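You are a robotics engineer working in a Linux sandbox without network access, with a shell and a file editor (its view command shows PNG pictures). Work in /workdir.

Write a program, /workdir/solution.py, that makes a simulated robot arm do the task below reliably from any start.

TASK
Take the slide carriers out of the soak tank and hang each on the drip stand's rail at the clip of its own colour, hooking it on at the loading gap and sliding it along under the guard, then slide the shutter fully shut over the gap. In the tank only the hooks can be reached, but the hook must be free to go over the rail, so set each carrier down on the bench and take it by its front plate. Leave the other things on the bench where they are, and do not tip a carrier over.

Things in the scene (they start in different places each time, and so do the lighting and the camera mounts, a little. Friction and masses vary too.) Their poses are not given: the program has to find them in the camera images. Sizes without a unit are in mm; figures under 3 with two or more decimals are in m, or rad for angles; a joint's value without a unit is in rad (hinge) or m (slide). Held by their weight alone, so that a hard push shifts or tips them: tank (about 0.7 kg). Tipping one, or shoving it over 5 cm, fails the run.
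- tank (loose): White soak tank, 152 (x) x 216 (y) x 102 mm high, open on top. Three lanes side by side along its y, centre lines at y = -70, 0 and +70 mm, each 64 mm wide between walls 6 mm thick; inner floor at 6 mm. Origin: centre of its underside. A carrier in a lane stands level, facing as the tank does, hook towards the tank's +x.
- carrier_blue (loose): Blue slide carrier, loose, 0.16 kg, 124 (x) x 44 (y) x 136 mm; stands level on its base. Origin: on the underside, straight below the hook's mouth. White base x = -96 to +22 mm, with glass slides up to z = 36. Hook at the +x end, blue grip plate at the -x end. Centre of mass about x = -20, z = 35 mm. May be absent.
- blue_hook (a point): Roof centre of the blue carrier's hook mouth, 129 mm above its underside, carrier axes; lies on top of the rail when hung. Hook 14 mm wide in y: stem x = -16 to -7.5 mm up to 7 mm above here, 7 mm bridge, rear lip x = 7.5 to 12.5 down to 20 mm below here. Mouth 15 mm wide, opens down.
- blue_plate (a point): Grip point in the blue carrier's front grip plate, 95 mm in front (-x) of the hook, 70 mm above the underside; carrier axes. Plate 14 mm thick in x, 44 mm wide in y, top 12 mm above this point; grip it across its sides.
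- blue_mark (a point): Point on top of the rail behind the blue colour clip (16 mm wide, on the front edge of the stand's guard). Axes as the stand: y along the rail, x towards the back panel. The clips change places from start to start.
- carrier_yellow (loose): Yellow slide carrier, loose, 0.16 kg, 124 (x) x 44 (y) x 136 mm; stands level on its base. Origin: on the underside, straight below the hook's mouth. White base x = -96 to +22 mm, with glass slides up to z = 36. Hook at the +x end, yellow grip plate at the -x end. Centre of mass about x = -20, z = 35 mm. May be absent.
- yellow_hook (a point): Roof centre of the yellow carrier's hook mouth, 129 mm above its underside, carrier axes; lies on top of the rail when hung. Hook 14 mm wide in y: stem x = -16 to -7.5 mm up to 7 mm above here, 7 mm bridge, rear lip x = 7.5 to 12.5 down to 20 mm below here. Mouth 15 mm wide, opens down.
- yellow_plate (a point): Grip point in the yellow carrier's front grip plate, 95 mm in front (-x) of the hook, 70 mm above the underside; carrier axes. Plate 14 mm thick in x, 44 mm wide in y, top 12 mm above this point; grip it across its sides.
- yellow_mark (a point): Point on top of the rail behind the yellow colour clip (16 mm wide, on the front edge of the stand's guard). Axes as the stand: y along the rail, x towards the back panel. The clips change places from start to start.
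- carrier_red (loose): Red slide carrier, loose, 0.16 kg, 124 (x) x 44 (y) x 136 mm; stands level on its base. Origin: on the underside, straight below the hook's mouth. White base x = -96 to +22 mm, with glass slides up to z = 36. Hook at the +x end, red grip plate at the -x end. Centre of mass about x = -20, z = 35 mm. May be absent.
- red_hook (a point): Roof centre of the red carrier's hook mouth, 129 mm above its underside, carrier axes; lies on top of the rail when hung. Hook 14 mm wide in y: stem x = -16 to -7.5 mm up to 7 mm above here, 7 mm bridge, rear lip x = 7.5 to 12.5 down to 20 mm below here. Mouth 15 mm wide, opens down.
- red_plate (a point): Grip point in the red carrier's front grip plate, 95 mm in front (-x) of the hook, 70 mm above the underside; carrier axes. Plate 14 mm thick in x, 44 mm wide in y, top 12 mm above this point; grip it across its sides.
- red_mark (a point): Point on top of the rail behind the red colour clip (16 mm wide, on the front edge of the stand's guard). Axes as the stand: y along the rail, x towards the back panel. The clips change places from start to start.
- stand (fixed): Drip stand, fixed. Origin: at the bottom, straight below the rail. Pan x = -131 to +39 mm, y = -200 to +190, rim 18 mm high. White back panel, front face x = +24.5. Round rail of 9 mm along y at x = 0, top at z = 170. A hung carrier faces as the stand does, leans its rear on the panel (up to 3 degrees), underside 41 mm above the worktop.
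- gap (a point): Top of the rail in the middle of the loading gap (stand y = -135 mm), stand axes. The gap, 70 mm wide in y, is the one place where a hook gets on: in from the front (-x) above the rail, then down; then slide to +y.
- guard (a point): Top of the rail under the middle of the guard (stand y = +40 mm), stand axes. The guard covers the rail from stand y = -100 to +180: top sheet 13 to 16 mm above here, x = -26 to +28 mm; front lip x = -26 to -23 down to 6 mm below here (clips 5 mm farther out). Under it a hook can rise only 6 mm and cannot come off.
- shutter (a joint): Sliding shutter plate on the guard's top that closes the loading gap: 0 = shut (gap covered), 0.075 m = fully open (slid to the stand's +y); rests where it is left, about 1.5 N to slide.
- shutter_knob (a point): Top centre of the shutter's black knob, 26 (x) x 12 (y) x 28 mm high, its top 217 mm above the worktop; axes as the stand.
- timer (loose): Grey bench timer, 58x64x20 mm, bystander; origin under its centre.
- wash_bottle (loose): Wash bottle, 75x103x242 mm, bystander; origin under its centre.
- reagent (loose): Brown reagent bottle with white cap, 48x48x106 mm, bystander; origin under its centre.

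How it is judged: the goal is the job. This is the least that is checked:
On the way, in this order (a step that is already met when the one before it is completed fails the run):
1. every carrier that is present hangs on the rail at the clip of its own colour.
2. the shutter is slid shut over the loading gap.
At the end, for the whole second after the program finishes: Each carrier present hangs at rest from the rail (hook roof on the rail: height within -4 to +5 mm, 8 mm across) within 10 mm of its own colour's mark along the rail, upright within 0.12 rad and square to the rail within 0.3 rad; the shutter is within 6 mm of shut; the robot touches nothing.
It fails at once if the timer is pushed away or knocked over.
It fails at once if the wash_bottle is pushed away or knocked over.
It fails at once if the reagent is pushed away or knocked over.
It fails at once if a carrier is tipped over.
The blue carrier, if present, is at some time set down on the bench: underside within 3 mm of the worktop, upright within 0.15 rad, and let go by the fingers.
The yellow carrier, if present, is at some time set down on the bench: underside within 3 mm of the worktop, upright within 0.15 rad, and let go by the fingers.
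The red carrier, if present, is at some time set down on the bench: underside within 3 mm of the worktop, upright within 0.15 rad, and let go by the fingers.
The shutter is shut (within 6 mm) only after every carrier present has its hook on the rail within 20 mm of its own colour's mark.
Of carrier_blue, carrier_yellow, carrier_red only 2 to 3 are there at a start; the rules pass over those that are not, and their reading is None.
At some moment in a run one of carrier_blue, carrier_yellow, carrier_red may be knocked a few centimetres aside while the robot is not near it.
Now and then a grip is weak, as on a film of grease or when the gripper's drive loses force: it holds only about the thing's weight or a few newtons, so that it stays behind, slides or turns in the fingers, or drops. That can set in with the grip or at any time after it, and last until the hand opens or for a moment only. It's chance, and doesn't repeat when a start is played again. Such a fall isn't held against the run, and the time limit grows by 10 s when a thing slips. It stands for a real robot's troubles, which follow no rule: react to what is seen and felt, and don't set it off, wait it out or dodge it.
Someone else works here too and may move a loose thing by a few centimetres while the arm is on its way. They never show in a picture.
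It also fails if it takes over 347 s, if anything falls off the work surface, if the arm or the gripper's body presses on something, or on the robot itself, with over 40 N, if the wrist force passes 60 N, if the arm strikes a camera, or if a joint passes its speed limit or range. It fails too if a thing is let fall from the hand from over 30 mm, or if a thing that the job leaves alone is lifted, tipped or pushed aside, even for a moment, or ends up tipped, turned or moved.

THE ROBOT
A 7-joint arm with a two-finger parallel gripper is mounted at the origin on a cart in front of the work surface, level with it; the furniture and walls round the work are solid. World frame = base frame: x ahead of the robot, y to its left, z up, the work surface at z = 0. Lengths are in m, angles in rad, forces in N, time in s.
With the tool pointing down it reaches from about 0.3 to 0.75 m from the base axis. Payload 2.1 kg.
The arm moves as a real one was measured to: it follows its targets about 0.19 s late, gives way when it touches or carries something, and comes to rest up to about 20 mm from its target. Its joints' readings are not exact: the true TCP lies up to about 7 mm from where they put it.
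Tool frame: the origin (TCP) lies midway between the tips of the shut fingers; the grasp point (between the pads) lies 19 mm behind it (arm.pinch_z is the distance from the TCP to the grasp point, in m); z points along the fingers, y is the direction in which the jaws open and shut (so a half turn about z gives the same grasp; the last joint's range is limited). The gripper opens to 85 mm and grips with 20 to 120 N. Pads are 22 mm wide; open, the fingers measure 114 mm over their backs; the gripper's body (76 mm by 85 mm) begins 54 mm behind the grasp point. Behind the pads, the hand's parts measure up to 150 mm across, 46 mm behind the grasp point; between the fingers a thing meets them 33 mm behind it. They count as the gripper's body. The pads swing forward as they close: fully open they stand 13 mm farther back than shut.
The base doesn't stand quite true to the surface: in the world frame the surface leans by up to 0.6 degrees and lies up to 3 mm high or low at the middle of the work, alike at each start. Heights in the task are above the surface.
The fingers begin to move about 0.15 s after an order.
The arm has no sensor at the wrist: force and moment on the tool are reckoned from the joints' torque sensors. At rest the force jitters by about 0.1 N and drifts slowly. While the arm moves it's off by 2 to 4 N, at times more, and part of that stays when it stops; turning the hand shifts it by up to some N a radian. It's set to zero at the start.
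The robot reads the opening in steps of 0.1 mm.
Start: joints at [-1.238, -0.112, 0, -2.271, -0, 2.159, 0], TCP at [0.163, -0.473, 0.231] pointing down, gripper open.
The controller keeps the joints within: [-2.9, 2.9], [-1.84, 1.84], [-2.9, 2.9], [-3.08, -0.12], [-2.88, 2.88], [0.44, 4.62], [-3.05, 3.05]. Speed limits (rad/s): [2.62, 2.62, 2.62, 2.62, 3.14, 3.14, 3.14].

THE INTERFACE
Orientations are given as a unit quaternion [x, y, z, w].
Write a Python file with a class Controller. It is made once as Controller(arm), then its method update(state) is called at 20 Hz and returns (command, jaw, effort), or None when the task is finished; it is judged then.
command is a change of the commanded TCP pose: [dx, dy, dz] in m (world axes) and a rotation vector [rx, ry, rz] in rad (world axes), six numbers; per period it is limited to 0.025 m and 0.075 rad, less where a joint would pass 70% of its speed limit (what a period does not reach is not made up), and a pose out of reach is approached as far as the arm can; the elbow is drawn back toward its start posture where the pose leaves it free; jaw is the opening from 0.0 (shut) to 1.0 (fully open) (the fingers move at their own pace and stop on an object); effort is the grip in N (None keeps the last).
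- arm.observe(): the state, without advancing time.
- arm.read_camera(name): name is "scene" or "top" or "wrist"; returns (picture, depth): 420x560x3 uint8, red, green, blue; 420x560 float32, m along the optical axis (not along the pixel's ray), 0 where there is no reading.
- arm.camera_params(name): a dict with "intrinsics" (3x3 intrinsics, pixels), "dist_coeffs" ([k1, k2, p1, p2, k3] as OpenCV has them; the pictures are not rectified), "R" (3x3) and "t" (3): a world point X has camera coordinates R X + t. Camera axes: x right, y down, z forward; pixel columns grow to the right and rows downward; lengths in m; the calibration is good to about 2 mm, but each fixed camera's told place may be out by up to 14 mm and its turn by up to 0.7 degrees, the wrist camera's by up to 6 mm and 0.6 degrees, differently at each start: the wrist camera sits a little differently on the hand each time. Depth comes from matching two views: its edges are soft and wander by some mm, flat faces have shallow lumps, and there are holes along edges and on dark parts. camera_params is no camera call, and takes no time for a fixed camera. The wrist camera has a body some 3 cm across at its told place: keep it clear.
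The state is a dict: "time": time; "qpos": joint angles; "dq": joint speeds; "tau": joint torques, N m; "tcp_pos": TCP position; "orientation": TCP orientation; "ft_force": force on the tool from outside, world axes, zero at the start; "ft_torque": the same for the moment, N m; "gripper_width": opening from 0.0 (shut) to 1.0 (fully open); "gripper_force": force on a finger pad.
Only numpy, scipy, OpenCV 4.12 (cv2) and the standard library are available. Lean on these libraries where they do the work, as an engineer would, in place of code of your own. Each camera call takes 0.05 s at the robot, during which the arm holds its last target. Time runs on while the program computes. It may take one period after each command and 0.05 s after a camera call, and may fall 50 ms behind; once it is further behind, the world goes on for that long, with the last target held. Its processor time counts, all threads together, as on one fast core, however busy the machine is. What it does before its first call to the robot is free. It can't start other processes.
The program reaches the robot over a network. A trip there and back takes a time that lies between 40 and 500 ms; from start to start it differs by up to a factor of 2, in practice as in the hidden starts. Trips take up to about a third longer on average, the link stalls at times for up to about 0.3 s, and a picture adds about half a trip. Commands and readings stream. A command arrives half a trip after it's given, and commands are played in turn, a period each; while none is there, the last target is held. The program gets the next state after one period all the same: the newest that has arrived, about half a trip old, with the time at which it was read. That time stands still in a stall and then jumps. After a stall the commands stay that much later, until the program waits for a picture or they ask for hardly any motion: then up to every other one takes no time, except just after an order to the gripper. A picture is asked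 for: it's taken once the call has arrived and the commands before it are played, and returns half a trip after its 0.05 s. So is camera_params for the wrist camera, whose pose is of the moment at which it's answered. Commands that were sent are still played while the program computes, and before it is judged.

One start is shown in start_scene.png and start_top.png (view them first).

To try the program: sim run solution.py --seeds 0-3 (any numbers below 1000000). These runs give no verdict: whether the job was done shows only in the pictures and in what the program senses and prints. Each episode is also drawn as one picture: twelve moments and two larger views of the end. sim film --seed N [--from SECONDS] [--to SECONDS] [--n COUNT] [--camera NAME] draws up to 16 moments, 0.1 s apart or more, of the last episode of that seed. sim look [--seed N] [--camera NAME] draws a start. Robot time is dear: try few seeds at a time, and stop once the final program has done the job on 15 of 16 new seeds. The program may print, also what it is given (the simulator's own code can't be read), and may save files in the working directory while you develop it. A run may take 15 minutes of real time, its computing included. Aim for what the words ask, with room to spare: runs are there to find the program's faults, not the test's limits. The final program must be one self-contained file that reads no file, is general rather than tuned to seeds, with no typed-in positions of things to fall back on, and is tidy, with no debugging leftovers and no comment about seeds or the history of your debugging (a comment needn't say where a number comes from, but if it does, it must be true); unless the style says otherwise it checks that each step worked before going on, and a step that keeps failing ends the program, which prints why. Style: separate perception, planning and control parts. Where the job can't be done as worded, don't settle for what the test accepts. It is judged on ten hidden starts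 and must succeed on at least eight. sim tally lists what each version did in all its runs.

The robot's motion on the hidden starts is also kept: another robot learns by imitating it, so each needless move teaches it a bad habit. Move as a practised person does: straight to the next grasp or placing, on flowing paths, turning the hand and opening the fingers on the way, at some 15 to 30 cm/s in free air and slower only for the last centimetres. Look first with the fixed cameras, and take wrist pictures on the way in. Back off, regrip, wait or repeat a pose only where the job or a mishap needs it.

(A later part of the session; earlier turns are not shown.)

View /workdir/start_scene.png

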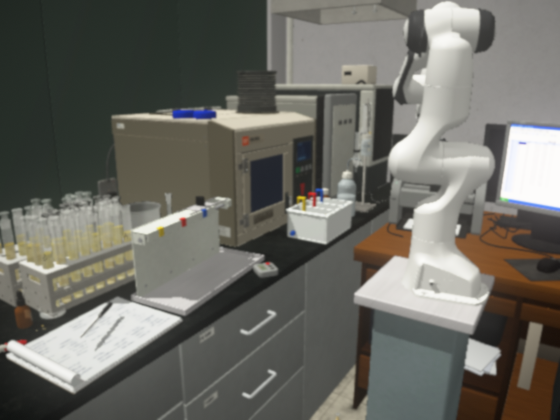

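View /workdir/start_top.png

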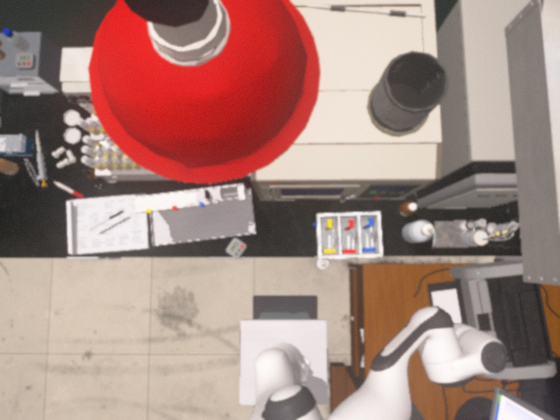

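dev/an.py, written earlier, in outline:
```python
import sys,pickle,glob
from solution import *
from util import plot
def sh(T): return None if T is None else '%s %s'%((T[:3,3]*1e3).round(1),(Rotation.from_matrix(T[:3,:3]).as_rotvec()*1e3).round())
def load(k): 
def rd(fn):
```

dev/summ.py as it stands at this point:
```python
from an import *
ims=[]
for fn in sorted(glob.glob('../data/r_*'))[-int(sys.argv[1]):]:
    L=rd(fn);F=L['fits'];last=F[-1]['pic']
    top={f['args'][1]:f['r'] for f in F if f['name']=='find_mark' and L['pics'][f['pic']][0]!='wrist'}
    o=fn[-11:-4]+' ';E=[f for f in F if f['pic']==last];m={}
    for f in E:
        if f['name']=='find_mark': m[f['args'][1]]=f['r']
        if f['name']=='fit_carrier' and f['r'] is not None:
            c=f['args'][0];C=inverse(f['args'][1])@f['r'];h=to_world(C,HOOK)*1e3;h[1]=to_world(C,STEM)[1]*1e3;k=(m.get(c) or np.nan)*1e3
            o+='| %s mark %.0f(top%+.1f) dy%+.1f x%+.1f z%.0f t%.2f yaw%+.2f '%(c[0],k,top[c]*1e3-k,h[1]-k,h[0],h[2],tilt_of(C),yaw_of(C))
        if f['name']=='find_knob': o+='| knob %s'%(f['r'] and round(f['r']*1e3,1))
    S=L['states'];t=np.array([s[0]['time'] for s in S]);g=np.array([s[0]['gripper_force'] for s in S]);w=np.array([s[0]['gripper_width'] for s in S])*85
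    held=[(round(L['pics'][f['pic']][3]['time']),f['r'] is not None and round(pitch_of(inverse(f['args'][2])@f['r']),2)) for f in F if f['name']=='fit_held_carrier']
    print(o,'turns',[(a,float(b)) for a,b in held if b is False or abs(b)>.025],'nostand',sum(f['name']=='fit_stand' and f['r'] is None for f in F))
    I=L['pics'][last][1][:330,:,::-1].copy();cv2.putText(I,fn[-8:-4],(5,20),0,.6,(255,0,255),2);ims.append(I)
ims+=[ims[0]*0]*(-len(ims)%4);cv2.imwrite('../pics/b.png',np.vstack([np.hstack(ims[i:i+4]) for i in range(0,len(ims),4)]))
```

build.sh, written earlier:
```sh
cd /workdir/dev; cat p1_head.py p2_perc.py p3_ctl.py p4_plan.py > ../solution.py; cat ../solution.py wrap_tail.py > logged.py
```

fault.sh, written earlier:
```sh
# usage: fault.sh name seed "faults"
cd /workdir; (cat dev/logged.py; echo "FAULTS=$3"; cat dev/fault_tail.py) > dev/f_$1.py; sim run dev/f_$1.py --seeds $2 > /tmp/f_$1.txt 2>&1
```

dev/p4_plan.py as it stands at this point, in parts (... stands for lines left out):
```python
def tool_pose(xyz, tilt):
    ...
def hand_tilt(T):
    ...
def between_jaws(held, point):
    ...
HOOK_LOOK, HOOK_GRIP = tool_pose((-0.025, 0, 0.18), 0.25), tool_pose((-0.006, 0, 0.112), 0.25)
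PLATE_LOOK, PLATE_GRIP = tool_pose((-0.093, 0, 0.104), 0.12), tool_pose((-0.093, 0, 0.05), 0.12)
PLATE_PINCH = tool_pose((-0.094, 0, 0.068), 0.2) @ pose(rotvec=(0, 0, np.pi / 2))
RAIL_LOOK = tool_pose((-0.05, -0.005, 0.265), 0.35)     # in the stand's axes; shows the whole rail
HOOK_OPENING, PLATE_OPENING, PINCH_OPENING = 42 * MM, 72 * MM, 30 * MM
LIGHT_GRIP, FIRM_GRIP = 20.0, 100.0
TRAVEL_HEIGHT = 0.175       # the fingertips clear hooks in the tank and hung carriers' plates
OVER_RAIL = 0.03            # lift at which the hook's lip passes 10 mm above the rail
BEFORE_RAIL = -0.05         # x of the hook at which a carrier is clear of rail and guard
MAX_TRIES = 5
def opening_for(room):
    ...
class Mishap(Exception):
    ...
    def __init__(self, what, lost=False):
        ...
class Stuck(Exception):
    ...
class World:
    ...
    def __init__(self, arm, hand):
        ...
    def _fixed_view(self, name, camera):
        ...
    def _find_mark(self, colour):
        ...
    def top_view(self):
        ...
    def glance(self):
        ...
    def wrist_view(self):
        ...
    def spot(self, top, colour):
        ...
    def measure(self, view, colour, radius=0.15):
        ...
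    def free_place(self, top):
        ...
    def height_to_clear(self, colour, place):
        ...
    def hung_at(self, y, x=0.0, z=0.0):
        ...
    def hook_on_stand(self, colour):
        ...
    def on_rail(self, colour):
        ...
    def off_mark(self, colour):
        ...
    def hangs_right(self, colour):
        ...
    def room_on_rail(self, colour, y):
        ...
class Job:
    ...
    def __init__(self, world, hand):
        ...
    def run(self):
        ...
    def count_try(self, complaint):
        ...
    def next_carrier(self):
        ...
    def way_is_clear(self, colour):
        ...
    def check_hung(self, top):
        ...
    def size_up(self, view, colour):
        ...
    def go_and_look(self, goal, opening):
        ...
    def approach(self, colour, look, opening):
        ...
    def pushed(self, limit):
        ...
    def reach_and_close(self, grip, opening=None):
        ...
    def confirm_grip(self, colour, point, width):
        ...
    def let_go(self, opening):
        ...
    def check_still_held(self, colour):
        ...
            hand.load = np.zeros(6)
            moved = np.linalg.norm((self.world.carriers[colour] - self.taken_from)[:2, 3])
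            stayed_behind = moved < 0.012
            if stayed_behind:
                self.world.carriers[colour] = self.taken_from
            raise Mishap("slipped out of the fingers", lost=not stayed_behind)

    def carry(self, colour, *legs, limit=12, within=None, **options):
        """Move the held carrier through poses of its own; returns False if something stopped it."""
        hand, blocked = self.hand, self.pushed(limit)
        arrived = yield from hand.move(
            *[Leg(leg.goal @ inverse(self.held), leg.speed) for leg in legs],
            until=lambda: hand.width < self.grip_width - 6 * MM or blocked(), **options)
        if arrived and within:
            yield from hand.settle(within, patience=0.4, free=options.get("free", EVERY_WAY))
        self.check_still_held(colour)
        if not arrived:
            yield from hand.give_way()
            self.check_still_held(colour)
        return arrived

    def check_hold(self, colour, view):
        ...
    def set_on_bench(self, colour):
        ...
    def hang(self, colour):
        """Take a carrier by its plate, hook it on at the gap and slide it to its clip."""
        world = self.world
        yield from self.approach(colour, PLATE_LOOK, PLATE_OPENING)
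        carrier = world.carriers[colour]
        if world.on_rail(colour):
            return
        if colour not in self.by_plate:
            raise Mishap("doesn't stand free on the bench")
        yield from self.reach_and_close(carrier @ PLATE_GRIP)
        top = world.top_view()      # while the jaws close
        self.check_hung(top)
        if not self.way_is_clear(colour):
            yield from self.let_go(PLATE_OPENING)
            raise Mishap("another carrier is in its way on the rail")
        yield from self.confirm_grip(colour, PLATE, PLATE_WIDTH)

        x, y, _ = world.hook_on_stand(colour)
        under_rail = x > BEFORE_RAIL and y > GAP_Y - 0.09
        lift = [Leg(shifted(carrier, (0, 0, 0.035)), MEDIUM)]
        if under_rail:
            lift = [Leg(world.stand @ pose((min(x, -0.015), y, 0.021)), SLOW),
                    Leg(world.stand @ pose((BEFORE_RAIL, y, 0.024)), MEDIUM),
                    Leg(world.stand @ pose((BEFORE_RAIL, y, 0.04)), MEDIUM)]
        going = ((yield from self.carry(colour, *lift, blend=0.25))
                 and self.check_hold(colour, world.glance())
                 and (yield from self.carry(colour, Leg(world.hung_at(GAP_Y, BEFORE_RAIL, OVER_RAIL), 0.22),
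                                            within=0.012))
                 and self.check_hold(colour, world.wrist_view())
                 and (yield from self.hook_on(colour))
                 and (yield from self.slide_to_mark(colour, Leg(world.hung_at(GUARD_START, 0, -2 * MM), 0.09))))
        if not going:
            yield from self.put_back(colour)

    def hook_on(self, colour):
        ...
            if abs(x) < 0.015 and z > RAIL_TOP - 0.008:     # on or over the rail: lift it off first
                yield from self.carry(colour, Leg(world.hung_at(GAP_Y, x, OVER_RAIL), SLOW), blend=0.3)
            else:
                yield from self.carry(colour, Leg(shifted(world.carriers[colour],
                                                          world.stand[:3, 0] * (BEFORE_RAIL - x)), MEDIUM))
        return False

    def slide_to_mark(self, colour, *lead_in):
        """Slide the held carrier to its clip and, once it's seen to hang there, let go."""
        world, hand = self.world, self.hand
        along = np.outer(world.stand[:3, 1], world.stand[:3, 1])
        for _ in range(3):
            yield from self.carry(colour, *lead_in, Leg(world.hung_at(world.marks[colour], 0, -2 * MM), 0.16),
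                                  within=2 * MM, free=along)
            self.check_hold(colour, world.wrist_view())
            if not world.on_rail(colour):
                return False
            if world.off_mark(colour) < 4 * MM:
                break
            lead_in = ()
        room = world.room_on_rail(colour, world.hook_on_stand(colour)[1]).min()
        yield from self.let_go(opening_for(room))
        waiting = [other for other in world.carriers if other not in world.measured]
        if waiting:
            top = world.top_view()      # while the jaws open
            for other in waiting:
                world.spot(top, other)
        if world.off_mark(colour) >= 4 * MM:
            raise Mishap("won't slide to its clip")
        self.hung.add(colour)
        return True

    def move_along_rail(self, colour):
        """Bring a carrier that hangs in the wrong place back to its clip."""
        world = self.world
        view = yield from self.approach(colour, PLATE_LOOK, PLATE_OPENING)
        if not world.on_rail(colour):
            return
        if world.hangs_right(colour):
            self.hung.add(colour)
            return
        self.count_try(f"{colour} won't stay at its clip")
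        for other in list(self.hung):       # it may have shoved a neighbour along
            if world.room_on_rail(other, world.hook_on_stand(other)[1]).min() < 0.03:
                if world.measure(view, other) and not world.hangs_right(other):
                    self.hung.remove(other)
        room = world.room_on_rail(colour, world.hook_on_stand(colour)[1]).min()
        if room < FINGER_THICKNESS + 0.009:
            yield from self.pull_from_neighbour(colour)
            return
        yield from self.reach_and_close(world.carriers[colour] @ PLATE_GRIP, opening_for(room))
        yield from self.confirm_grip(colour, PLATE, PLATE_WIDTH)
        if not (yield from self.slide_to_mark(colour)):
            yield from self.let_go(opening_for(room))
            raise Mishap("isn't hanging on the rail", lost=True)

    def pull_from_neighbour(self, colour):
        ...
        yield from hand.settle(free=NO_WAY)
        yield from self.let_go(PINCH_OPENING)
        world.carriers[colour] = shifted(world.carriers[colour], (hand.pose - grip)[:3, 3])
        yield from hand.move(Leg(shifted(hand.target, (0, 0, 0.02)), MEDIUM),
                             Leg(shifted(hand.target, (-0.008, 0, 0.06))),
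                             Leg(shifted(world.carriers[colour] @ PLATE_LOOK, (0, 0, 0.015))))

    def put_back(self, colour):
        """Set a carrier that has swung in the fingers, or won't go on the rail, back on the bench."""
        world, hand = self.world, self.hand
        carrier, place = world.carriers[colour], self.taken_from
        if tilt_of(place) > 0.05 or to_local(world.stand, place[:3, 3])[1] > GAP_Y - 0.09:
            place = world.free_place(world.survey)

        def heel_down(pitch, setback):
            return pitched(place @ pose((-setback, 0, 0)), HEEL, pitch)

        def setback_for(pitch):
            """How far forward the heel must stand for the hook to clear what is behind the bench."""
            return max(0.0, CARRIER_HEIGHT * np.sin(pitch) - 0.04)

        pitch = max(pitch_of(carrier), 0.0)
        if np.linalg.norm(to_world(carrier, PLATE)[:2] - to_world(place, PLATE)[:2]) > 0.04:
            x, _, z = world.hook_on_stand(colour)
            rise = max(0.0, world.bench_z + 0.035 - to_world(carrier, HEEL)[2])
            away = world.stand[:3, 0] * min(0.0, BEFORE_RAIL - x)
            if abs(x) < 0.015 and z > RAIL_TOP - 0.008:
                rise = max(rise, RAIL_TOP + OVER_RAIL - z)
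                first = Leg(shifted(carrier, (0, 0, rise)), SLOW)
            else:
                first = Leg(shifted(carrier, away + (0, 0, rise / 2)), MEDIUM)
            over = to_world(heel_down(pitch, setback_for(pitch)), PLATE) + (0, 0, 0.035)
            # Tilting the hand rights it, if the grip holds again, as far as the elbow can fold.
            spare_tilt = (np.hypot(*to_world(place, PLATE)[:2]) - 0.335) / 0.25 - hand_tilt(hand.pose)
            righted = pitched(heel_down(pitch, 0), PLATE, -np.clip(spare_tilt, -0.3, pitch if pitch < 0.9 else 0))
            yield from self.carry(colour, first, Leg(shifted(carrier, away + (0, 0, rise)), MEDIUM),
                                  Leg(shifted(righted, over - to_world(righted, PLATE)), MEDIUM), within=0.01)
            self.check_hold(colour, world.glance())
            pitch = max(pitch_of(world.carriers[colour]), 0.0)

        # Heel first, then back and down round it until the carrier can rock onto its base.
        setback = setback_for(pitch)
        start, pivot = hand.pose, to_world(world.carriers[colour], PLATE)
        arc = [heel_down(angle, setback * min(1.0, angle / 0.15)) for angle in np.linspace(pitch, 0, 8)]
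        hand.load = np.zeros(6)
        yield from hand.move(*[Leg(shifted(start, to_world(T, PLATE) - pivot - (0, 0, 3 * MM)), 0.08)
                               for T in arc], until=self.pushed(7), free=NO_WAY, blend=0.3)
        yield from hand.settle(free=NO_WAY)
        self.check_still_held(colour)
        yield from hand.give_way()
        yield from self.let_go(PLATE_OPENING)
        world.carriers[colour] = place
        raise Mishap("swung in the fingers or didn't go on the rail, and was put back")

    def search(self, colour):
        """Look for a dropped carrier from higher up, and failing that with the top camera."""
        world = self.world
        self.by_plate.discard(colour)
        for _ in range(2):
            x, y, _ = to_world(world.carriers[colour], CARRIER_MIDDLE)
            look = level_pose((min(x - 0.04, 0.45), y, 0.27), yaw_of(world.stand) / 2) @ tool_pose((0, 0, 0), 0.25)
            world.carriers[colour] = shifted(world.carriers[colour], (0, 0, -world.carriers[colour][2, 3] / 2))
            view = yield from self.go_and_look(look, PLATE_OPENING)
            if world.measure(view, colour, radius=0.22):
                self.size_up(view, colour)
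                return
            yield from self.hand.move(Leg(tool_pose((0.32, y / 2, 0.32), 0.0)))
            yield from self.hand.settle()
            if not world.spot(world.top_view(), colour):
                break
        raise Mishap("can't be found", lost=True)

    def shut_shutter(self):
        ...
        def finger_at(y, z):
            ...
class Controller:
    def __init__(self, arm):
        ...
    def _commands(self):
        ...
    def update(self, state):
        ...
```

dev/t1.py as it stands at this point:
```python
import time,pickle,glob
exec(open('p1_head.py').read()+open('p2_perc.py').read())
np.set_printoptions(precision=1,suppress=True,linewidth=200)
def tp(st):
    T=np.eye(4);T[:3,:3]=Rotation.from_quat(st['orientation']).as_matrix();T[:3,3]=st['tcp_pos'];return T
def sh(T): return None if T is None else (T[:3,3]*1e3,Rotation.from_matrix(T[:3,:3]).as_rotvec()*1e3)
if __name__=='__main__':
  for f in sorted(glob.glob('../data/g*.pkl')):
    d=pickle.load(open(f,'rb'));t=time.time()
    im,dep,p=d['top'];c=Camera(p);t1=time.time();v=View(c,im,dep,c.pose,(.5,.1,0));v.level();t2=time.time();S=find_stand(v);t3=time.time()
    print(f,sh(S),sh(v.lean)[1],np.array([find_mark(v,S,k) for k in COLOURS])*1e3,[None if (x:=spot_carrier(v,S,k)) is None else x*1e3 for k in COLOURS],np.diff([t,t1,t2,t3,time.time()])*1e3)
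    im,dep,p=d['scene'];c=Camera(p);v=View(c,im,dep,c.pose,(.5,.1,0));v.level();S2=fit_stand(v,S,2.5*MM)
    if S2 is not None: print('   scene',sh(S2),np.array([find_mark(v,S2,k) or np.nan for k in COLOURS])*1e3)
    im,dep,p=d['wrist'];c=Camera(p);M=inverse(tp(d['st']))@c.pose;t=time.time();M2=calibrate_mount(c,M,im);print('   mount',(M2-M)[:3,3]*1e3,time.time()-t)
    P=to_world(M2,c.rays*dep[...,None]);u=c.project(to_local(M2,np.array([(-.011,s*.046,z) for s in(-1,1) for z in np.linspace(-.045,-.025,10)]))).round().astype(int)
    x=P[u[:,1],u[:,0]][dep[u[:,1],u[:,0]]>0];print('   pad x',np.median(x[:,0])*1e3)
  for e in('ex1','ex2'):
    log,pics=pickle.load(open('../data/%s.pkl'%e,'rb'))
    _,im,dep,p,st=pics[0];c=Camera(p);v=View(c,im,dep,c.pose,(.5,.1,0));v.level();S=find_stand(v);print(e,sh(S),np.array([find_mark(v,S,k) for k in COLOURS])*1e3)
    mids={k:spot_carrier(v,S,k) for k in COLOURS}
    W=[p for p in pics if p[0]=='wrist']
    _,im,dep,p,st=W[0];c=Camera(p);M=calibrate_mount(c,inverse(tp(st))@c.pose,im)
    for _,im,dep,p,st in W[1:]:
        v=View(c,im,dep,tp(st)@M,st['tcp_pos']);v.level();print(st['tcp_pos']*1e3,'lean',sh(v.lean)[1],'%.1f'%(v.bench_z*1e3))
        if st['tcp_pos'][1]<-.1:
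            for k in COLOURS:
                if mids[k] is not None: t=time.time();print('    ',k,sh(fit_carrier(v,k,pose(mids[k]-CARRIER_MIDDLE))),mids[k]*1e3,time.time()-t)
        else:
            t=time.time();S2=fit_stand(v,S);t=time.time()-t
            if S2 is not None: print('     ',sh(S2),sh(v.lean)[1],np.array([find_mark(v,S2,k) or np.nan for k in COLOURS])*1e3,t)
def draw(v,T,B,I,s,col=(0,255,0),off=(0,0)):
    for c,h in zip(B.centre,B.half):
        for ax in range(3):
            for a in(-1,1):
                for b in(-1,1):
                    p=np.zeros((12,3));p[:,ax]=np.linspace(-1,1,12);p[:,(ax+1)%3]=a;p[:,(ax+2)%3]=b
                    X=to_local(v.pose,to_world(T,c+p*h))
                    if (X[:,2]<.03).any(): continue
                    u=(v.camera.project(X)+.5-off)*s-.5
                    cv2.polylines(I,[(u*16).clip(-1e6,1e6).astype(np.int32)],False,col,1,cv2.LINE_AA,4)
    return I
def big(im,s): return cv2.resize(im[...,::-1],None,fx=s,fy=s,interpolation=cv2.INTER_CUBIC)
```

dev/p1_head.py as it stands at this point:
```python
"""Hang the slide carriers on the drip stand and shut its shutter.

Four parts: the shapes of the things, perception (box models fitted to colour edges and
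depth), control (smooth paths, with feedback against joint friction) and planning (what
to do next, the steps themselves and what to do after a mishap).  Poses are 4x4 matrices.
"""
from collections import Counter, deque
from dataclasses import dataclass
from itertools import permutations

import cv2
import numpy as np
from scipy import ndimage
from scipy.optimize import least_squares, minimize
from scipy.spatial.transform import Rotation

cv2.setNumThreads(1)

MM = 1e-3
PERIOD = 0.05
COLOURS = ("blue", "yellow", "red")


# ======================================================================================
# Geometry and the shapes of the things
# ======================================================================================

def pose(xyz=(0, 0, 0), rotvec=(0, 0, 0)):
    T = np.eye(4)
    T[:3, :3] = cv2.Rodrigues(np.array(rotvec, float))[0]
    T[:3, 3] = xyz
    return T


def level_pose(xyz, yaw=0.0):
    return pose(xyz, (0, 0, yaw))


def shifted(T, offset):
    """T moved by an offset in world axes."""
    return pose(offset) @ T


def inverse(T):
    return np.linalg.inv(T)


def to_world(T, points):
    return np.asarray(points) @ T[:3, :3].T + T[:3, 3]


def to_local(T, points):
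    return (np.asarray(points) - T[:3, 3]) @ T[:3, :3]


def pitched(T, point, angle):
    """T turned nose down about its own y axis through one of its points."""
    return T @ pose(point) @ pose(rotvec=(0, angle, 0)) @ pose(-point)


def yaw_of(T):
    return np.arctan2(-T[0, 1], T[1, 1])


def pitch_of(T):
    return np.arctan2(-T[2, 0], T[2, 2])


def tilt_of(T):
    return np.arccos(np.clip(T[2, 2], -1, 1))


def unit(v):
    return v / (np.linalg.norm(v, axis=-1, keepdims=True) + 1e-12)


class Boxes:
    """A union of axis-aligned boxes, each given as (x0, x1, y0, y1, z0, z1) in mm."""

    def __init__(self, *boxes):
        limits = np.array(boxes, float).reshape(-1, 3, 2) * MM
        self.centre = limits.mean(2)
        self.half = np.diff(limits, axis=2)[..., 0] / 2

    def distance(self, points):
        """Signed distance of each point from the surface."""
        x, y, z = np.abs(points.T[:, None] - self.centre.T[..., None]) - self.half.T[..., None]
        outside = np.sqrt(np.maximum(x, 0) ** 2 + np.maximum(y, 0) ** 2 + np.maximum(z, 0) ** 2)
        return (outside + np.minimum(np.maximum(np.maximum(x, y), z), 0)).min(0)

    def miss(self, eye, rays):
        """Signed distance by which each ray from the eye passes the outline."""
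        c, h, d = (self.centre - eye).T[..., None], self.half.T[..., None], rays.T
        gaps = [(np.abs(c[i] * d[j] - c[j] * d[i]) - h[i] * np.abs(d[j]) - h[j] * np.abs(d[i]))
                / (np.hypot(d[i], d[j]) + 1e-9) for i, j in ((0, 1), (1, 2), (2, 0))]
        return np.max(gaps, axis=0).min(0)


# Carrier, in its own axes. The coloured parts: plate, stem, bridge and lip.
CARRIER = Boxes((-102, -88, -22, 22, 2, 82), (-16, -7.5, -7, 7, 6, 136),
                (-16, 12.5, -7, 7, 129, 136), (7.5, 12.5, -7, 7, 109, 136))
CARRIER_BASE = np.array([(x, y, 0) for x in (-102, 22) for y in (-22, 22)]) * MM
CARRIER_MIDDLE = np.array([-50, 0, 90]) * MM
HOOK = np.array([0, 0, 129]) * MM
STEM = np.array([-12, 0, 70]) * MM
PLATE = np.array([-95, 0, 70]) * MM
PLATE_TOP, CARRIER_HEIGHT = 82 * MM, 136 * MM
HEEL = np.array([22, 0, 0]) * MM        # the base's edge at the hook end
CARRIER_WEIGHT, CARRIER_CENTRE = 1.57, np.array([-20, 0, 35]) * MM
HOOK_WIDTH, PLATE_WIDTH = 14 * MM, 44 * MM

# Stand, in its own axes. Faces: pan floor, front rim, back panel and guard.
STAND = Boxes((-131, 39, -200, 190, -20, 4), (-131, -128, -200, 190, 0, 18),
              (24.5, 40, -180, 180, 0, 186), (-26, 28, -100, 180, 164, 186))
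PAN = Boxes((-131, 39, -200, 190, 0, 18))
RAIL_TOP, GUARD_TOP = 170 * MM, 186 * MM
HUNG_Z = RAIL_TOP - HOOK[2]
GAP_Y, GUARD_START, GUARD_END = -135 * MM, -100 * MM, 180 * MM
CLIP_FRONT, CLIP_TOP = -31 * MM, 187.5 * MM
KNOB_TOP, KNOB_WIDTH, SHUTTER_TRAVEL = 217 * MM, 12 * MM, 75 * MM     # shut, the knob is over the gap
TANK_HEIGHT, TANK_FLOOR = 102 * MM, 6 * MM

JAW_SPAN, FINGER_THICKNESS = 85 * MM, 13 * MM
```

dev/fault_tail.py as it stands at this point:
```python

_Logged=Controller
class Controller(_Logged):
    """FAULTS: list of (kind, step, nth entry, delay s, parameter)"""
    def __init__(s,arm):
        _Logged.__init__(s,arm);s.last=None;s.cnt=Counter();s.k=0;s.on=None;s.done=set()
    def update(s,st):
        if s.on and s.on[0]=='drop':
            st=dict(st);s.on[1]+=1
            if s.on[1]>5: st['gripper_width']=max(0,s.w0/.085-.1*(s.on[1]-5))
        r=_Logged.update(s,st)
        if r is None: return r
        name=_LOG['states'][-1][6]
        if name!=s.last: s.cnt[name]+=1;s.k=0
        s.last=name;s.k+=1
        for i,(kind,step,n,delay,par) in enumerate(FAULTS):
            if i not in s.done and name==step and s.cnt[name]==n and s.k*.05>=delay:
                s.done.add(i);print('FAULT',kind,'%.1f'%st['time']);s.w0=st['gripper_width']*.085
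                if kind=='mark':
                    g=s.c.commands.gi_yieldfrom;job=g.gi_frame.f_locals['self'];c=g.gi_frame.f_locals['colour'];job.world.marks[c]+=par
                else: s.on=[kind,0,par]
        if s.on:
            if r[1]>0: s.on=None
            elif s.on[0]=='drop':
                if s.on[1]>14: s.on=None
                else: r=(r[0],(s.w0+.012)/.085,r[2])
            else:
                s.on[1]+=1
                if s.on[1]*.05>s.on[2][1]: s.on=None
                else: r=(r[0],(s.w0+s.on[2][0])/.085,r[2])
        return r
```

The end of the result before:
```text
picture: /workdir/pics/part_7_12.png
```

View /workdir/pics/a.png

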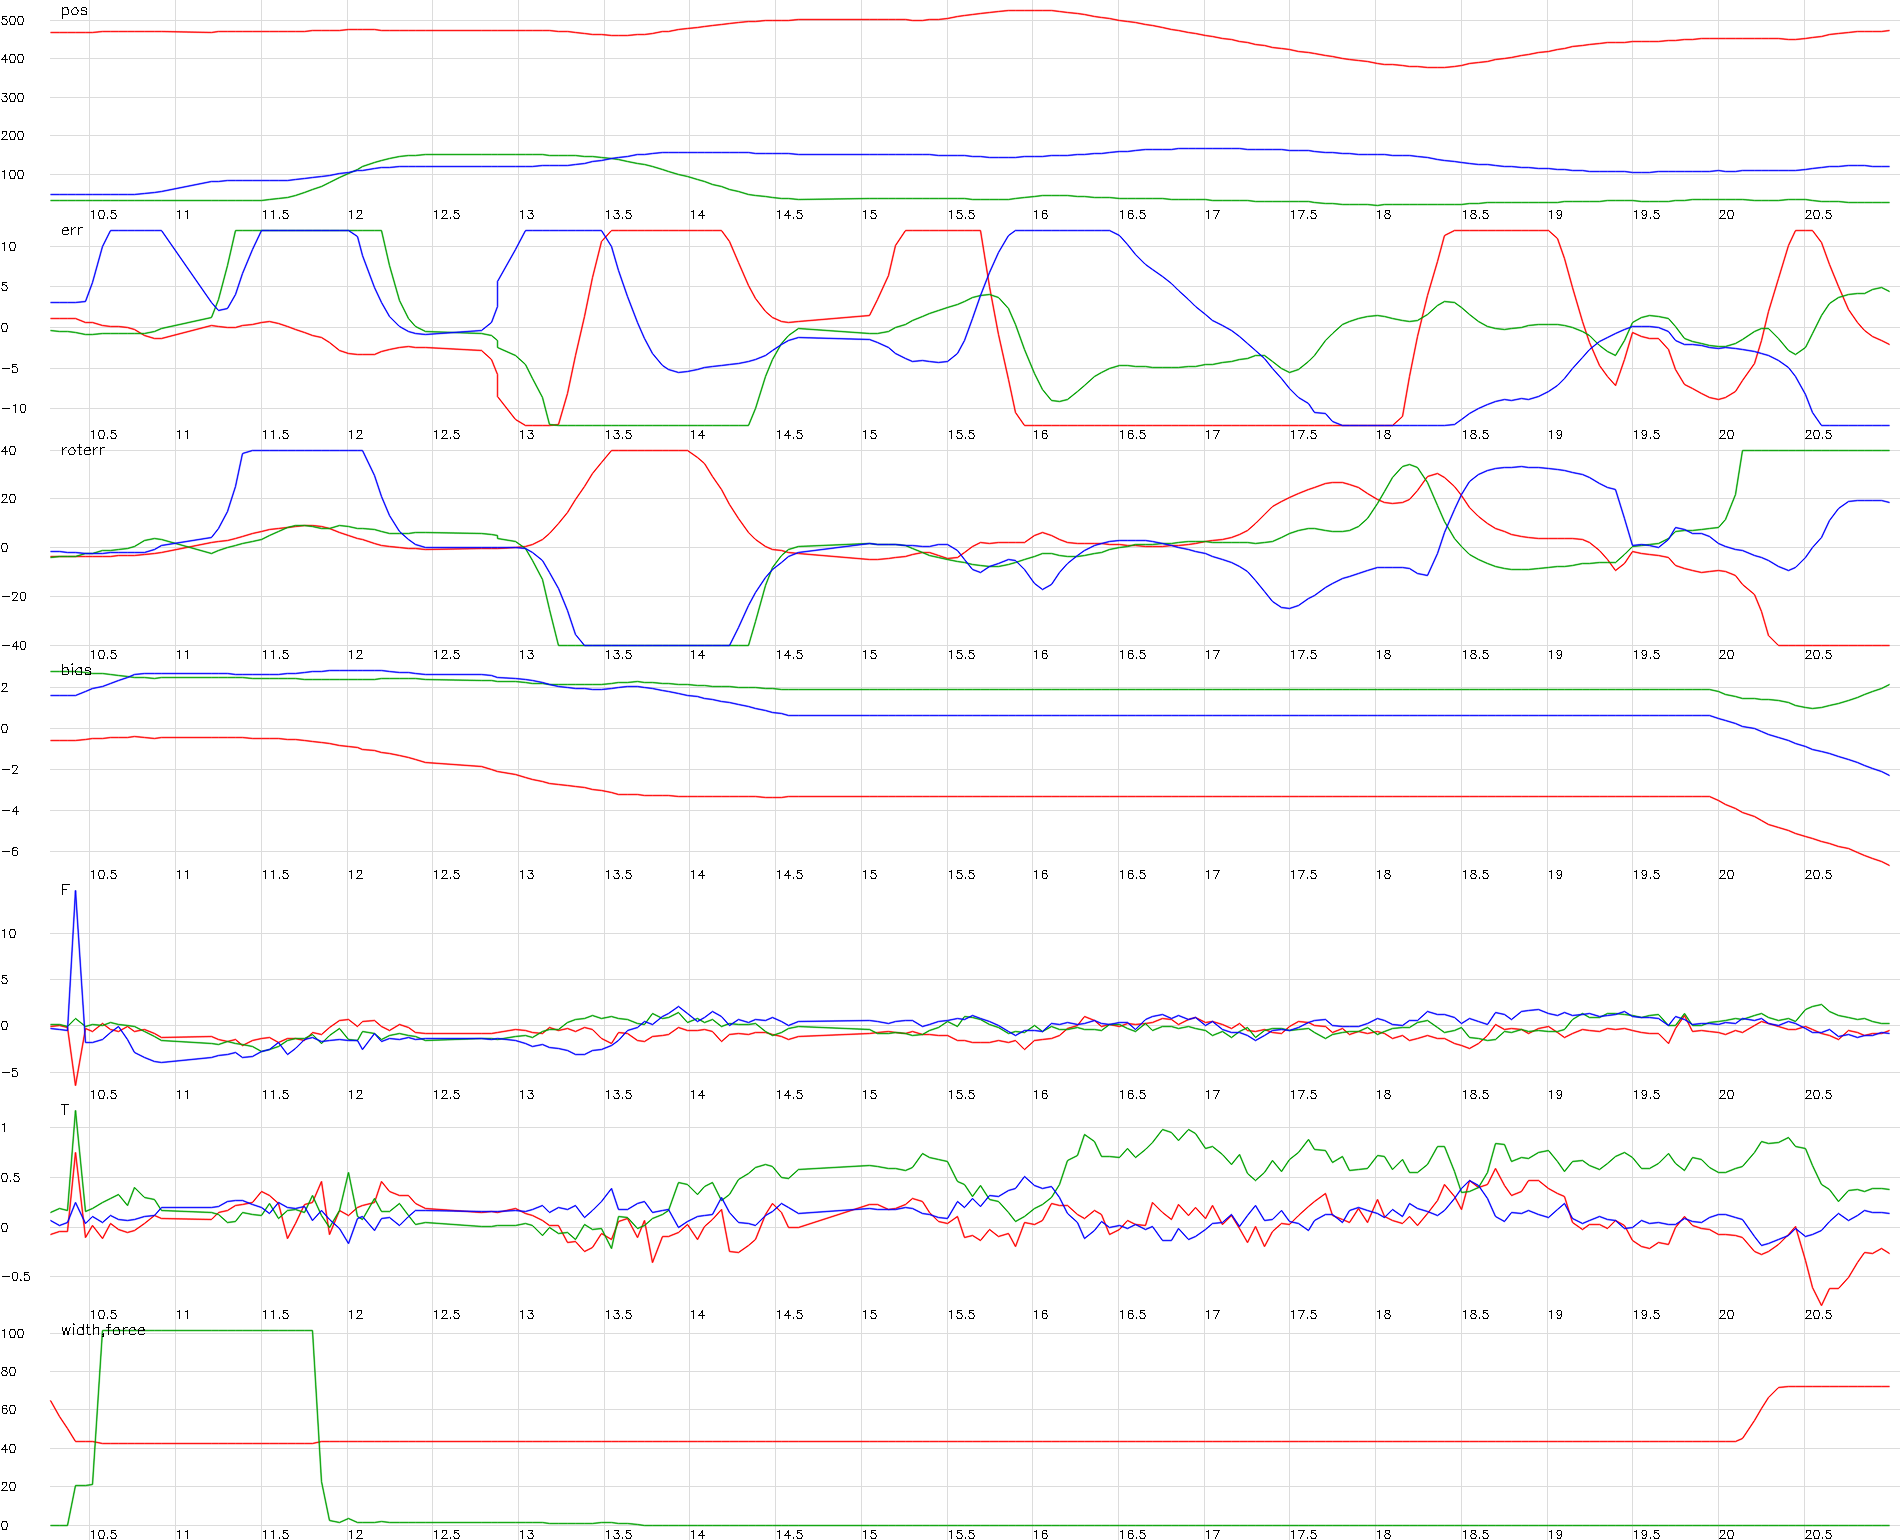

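```bash
cd /workdir/dev; cat > slips.py <<'E'
from an import *
for fn in sorted(glob.glob('../data/r_*'))[-int(sys.argv[1]):]:
    try: L=rd(fn)
    except Exception: continue
    S=L['states']
    if not S or len(S[0])<7: continue
    t=np.array([s[0]['time'] for s in S]);g=np.array([s[0]['gripper_force'] for s in S]);w=np.array([s[0]['gripper_width'] for s in S])*85
    shut=np.array([s[5]==0 for s in S]);lab,n=ndimage.label(shut);o=[]
    for k in range(1,n+1):
        i=np.flatnonzero(lab==k);hi=i[g[i]>60]
        if not len(hi): o.append('[%.1f never firm max %.0f w %.1f]'%(t[i[0]],g[i].max(),w[i].min()));continue
        j=np.arange(hi[0],i[-1]+1)
        if g[j].min()<80 or np.ptp(w[j][2:])>.35: m=j[g[j].argmin()];o.append('[%.1f %s g %.0f..%.0f w %.1f..%.1f n%d]'%(t[m],S[m][6],g[j].min(),g[j].max(),w[j].min(),w[j].max(),(g[j]<80).sum()))
    held=[(round(L['pics'][f['pic']][3]['time'],1),f['r'] is not None and round(float(pitch_of(inverse(f['args'][2])@f['r'])),2)) for f in L['fits'] if f['name']=='fit_held_carrier']
    print(fn[-15:-4],n,*o,'turns',[(a,b) for a,b in held if b is False or abs(b)>.03])
E
python3 slips.py 40
```

```text
Traceback (most recent call last):
  File "/workdir/dev/slips.py", line 13, in <module>
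    if g[j].min()<80 or np.ptp(w[j][2:])>.35: m=j[g[j].argmin()];o.append('[%.1f %s g %.0f..%.0f w %.1f..%.1f n%d]'%(t[m],S[m][6],g[j].min(),g[j].max(),w[j].min(),w[j].max(),(g[j]<80).sum()))
                        ~~~~~~^^^^^^^^^^
ValueError: zero-size array to reduction operation maximum which has no identity
```

```bash
cd /workdir/dev; sed -i 's/np.ptp(w\[j\]\[2:\])>.35/(len(j)>3 and np.ptp(w[j][2:])>.35)/' slips.py; python3 slips.py 40
```

```text
075012_1314 2 [5.5 set_on_bench/carry/move g 78..79 w 12.5..12.5 n66] turns []
075556_1517 4 turns []
080129_1662 3 turns []
080158_1664 5 [16.1 set_on_bench/carry/move g 20..98 w 12.0..13.5 n7] [21.4 hang/put_back/carry/move g 29..104 w 42.0..43.3 n7] turns [(21.7, 0.08)]
080207_1660 6 turns []
080236_1661 9 [69.8 set_on_bench/carry/move g 75..99 w 12.2..12.5 n1] turns []
080411_1799 4 turns []
080431_1798 7 turns []
080754_1920 4 [34.3 hang/slide_to_mark/carry/move g 15..102 w 42.4..43.6 n10] turns []
080804_1926 6 [4.3 set_on_bench/carry/move g 78..100 w 11.9..12.3 n1] turns []
080823_1924 7 [53.5 hang/slide_to_mark/carry/settle g 27..102 w 42.6..43.5 n9] turns []
080823_1925 8 [5.8 set_on_bench/carry/move g 40..98 w 12.0..13.2 n64] [16.0 hang/carry/move g 33..102 w 42.4..43.5 n5] turns [(11.3, 0.09), (16.2, 0.08)]
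081045_2052 5 [7.1 set_on_bench/carry/move g 13..99 w 12.0..13.6 n2] [24.1 set_on_bench/carry/move g 0..96 w 8.7..13.8 n11] [27.1 set_on_bench/carry/move g 78..98 w 11.9..12.3 n1] turns []
081050_2050 6 [57.0 hang/carry/move g 35..102 w 42.4..43.3 n4] turns [(57.3, 0.08)]
081055_2053 6 [26.7 set_on_bench/carry/move g 27..98 w 12.0..13.3 n34] [32.5 hang/carry/settle g 76..104 w 42.6..42.9 n1] turns [(33.0, 0.1)]
081300_2280 6 turns []
081300_2282 4 [10.6 hang/carry/move g 33..102 w 42.4..43.3 n5] turns [(10.9, 0.06)]
081445_2427 4 [4.8 set_on_bench/carry/move g 77..97 w 12.0..12.5 n1] [25.9 set_on_bench/carry/move g 52..98 w 12.0..12.9 n34] turns []
081445_2428 4 turns []
081445_2430 4 turns []
081445_2432 7 turns [(49.9, 0.14)]
081728_2668 2 [13.7 hang/put_back/carry/move g 0..102 w 42.6..43.7 n147] turns [(12.7, 0.77), (14.9, 1.34)]
081728_2669 1 turns []
081728_2672 5 [4.8 set_on_bench/carry/move g 76..97 w 12.0..12.5 n1] [42.7 never firm max 20 w 15.4] turns []
```

```bash
cd /workdir/dev; cat > sl2.py <<'E'
from an import *
for k,t0 in (('1664',16.1),('1664',21.4),('1920',34.3),('1924',53.5),('1925',5.8),('1925',11),('1925',16),('2052',7.1),('2052',24.1),('2050',57),('2053',26.7),('2053',32.5),('2282',10.6),('2427',25.9),('2432',48.8)):
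    L=load('_'+k);S=[s for s in L['states'] if t0-1.3<s[0]['time']<t0+1.3]
    print(k,t0,S[len(S)//2][6],'t0=%.2f'%S[0][0]['time']);print('   g',' '.join('%.0f'%s[0]['gripper_force'] for s in S))
E
python3 sl2.py; cd ..; for s in 2 3 4 5; do :; done
```

```text
1664 16.1 set_on_bench/carry/move t0=14.83
   g 97 97 97 97 97 97 97 97 97 97 97 97 97 97 97 97 97 97 97 98 51 23 20 20 20 20 20 97 98 98 98 98 98 98 98 98 98 98 98 98 98 98 98 98 98 98 98 98 98 98 98 98
1664 21.4 hang/carry/move t0=20.10
   g 2 2 2 2 2 2 2 2 0 0 0 19 22 22 101 103 77 34 30 30 30 29 29 103 103 103 103 103 103 103 103 103 103 103 103 103 103 103 103 103 103 104 104
1920 34.3 hang/slide_to_mark/carry/move t0=33.02
   g 101 101 101 101 101 101 101 101 101 101 101 101 102 102 102 102 102 102 23 16 15 15 15 15 15 15 15 15 101 101 101 101 101 101 101 101 101 101 101 101 101 101 101 101 101
1924 53.5 hang/slide_to_mark/carry/settle t0=52.23
   g 102 102 102 102 102 102 102 102 102 102 102 102 102 102 102 102 102 40 29 28 27 27 27 27 27 27 27 27 27 27 27 27 0 0 0 0 0 0 0 0 0 0 0 0 0 0
1925 5.8 set_on_bench/carry/move t0=4.53
   g 98 68 44 41 40 40 40 40 40 40 40 40 40 40 40 40 40 40 40 40 40 40 40 40 40 40 40 40 40 40 40 40 40 40 40 40 40 40 40 40 40 40 40 40 40 40 40 40 40 40 40 40
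1925 11 hang/carry/move t0=9.71
   g 0 0 0 0 0 0 0 0 0 0 0 0 0 20 21 21 101 101 101 101 101 101 101 99 102 102 102 102 102 102 102 102 102 102 102 102 102 102 102 102 102 102 102
1925 16 hang/put_back/carry/move t0=14.75
   g 0 0 0 0 0 0 0 0 0 0 0 18 21 21 101 102 75 37 34 33 33 102 102 102 102 102 102 102 102 102 102 102 102 102 102 102 102 102 102 102 102 102 102
2052 7.1 set_on_bench/carry/move t0=5.83
   g 98 98 98 98 98 98 98 98 97 97 97 97 97 97 97 97 97 97 97 97 97 97 97 97 22 13 98 98 98 98 98 98 98 98 98 98 98 98 99 99 99 99 99 99 99 99 99 99 99 99 99 99
2052 24.1 set_on_bench/approach/go_and_look/move t0=22.82
   g 0 0 0 0 0 22 22 22 22 96 40 9 5 4 4 4 4 3 3 3 0 0 0 0 0 0 0 0 0 0 0 0 0 0 0 0 0 0 0 0 0 0
2050 57 hang/carry/move t0=55.71
   g 0 0 0 0 0 0 0 0 0 0 21 21 21 21 101 101 102 59 38 36 35 102 102 102 102 102 102 102 102 102 102 102 102 102 102 102 102 102 102 102 102
2053 26.7 set_on_bench/carry/move t0=25.46
   g 28 28 28 28 28 28 28 27 27 27 27 27 27 27 27 27 27 27 27 27 27 27 27 27 27 98 97 97 97 97 98 98 98 98 98 98 98 98 98 98 98 98 98 98 98 98 98 98 98 0 0
2053 32.5 hang/carry/settle t0=31.32
   g 101 101 101 101 101 101 101 101 101 101 101 101 101 101 101 101 101 101 101 101 101 101 101 101 76 104 104 104 104 104 104 104 104 104 104 104 104 104 104 104 104 104 104
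2282 10.6 hang/carry/move t0=9.32
   g 0 0 0 0 0 0 0 0 0 0 0 0 1 21 21 96 102 102 42 35 34 34 33 101 102 102 102 102 102 102 102 102 102 102 102 102 102 102 102 102 102 102 102 102
2427 25.9 set_on_bench/carry/move t0=24.61
   g 54 52 52 52 52 52 52 52 52 52 52 52 52 52 52 52 52 52 52 52 52 52 52 52 52 52 52 52 52 52 52 52 53 51 51 51 51 52 52 52 52 0 0 0 0 0 0 0 0 0 0 0
2432 48.8 hang/carry/move t0=47.55
   g 0 21 21 21 101 101 101 101 101 101 101 101 101 101 101 100 107 103 103 103 103 103 103 103 103 103 103 103 103 103 103 103 103 103 103 103 103 103 103 103 105
```

```bash
cd /workdir/dev; python3 - <<'E'
s=open('p4_plan.py').read()
a=s.index("        going = ((yield from self.carry(colour, *lift, blend=0.25))")
b=s.index("    def slide_to_mark(")
s=s[:a]+'''        if ((yield from self.carry(colour, *lift, blend=0.25))
                and self.check_hold(colour, world.glance())
                and (yield from self.carry(colour, Leg(world.hung_at(GAP_Y, BEFORE_RAIL), 0.22), within=0.012))
                and self.check_hold(colour, world.wrist_view())
                and (yield from self.hook_on(colour))):
            yield from self.slide_to_mark(colour, Leg(world.hung_at(GUARD_START, 0, -2 * MM), 0.09))
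        else:
            yield from self.put_down(colour)

    def hook_on(self, colour):
        """Up, in above the rail until the base meets the panel, and down; returns whether it's on."""
        world, hand = self.world, self.hand
        over_and_before = Leg(world.hung_at(GAP_Y, BEFORE_RAIL + 0.008, OVER_RAIL), MEDIUM)
        for reach in (2 * MM, 5 * MM, 7 * MM):
            grip = hand.state["gripper_force"]
            yield from self.carry(
                colour, over_and_before, Leg(world.hung_at(GAP_Y, -0.012, OVER_RAIL), MEDIUM),
                Leg(world.hung_at(GAP_Y, reach, OVER_RAIL - 2 * MM), SLOW),
                Leg(world.hung_at(GAP_Y, reach - 1 * MM, -2 * MM), SLOW),
                limit=9, blend=0.3, stop=lambda: hand.state["gripper_force"] < 0.6 * grip)
            yield from hand.settle(free=NO_WAY)
            holds = self.check_hold(colour, world.wrist_view())
            x, _, z = world.hook_on_stand(colour)
            if abs(x) < 6 * MM and abs(z - RAIL_TOP) < 5 * MM:
                return True
            if abs(x) < 0.02 and z > RAIL_TOP - 0.008:      # on or over the rail: lift it off
                way_out = [Leg(shifted(world.carriers[colour], (0, 0, RAIL_TOP + OVER_RAIL - z)), SLOW),
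                           over_and_before]
            elif holds:
                way_out = [Leg(shifted(world.carriers[colour], world.stand[:3, 0] * (BEFORE_RAIL - x)), MEDIUM)]
            else:
                break
            yield from self.carry(colour, *way_out, blend=0.3, within=0.012)
            if not self.check_hold(colour, world.glance()):
                break
        return False

'''+s[b:]
s=s.replace('''            if not world.on_rail(colour):
                return False
            if world.off_mark(colour) < 4 * MM:
                break
''','''            if world.off_mark(colour) < 4 * MM or not world.on_rail(colour):
                break
''')
s=s.replace('''        if world.off_mark(colour) >= 4 * MM:
            raise Mishap("won't slide to its clip")
        self.hung.add(colour)
        return True
''','''        if not world.on_rail(colour):
            raise Mishap("isn't seen to hang on the rail", lost=True)
        if world.off_mark(colour) >= 4 * MM:
            raise Mishap("won't slide to its clip")
        self.hung.add(colour)
''')
s=s.replace('''        if not (yield from self.slide_to_mark(colour)):
            yield from self.let_go(opening_for(room))
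            raise Mishap("isn't hanging on the rail", lost=True)
''','''        yield from self.slide_to_mark(colour)
''')
a=s.index("    def put_back(");b=s.index("    def search(")
s=s[:a]+'''    def put_down(self, colour):
        """Set down a carrier that has swung in the fingers, or won't go on the rail, for a new grip.

        The fingers act as a hinge: the heel goes down first and the plate is lowered round it.
        """
        world, hand = self.world, self.hand
        carrier = world.carriers[colour]
        heel = to_world(carrier, HEEL)
        y = to_local(world.stand, heel)[1]
        if y < PAN_START:
            rest = level_pose(self.taken_from[:3, 3], yaw_of(carrier))
        else:       # with its heel in the pan and its base on the front rim
            rest = pitched(world.stand @ pose((-0.082, max(y, GAP_Y - 0.02), PAN_FLOOR)), HEEL, 0.2)
        path, steep = [], pitch_of(carrier) - pitch_of(rest) - 0.15     # any steeper, the heel can't slide
        if steep > 0:
            on_heel = shifted(carrier, (0, 0, to_world(rest, HEEL)[2] - heel[2]))
            path = [pitched(on_heel, HEEL, -angle) for angle in np.linspace(0, steep, 6)]
        start, hinge = hand.pose, to_world(carrier, PLATE)
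        hand.load = np.zeros(6)
        yield from hand.move(*[Leg(shifted(start, to_world(T, PLATE) - hinge), 0.08) for T in (*path, rest)],
                             until=self.pushed(9), free=NO_WAY, blend=0.3)
        yield from hand.settle(free=NO_WAY)
        self.check_still_held(colour)
        yield from hand.give_way()
        yield from self.let_go(PLATE_OPENING)
        world.carriers[colour] = rest
        raise Mishap("swung in the fingers or didn't go on the rail, and was put down")

'''+s[b:]
s=s.replace("def carry(self, colour, *legs, limit=12, within=None, **options):","def carry(self, colour, *legs, limit=12, within=None, stop=lambda: False, **options):")
s=s.replace("hand.width < self.grip_width - 6 * MM or blocked(), **options)","hand.width < self.grip_width - 6 * MM or blocked() or stop(), **options)")
open('p4_plan.py','w').write(s)
s=open('p1_head.py').read()
s=s.replace("RAIL_TOP, GUARD_TOP =","PAN_START, PAN_FLOOR = -200 * MM, 4 * MM\nRAIL_TOP, GUARD_TOP =")
open('p1_head.py','w').write(s)
s=open('fault_tail.py').read()
s=s.replace("            else:\n                s.on[1]+=1","            elif s.on[0]=='soft': r=(r[0],r[1],20.)\n            else:\n                s.on[1]+=1")
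open('fault_tail.py','w').write(s)
E
python3 summ.py 1; python3 an.py 2672 36 55 | head -1
sh build.sh
sh fault.sh a 11 "[('soft','hang/confirm_grip/wait_for',1,0,0),('loose','hang/carry/move',3,1.8,(.0003,99))]" &
sh fault.sh b 12 "[('loose','hang/carry/move',1,1.2,(.0008,99)),('loose','hang/hook_on/carry/move',2,0.2,(.0003,99))]" &
wait; cat /tmp/f_[ab].txt
```

```text
28_2672 | b mark 141(top+2.4) dy-2.0 x-1.7 z172 t0.04 yaw-0.03 | y mark 42(top+0.9) dy-3.6 x-1.8 z170 t0.04 yaw+0.00 | knob -135.0 turns [] nostand 0
36.33 hang/slide_to_mark/let_go/hold | 36.43 shut_shutter/go_and_look/move | 37.69 shut_shutter/go_and_look/settle | 37.99 move_along_rail/approach/go_and_look/move | 39.31 move_along_rail/approach/go_and_look/settle | 39.70 move_along_rail/pull_from_neighbour/move | 41.87 move_along_rail/pull_from_neighbour/reach_and_close/move | 42.71 move_along_rail/pull_from_neighbour/reach_and_close/order_jaws | 42.77 move_along_rail/pull_from_neighbour/wait_for | 43.16 move_along_rail/pull_from_neighbour/move | 44.32 move_along_rail/pull_from_neighbour/settle | 44.46 move_along_rail/pull_from_neighbour/let_go/order_jaws | 44.51 move_along_rail/pull_from_neighbour/let_go/hold | 44.62 move_along_rail/pull_from_neighbour/move | 46.71 move_along_rail/approach/go_and_look/move | 47.21 move_along_rail/approach/go_and_look/settle | 47.52 shut_shutter/go_and_look/move | 48.77 shut_shutter/go_and_look/settle | 49.07 shut_shutter/move | 51.01 shut_shutter/settle | 51.21 shut_shutter/go_and_look/move | 52.05 shut_shutter/go_and_look/settle | 52.40 
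seed 11: ran (41.13 s, 0.33 s of it while the program computed)
  peaks (forces smoothed over 0.04 s; joint_speed as a share of its limit): {'wrist_N': 8.87, 'joint_speed': 0.25}; upsets: ['carrier_red knocked at 24.0 s']
  printed:
    log /workdir/data/r_082156_2913.pkl
    FAULT soft 9.6
seed 11 drawn, picture: /workdir/pics/film_37_11.png
1 run
seed 12: ran (41.25 s, 0.6 s of it while the program computed)
  peaks (forces smoothed over 0.04 s; joint_speed as a share of its limit): {'wrist_N': 6.68, 'joint_speed': 0.24}; upsets: ['carrier_blue knocked at 15.7 s']
  printed:
    log /workdir/data/r_082156_2909.pkl
    FAULT loose 11.8
    FAULT loose 31.2
seed 12 drawn, picture: /workdir/pics/film_36_12.png
1 run
```

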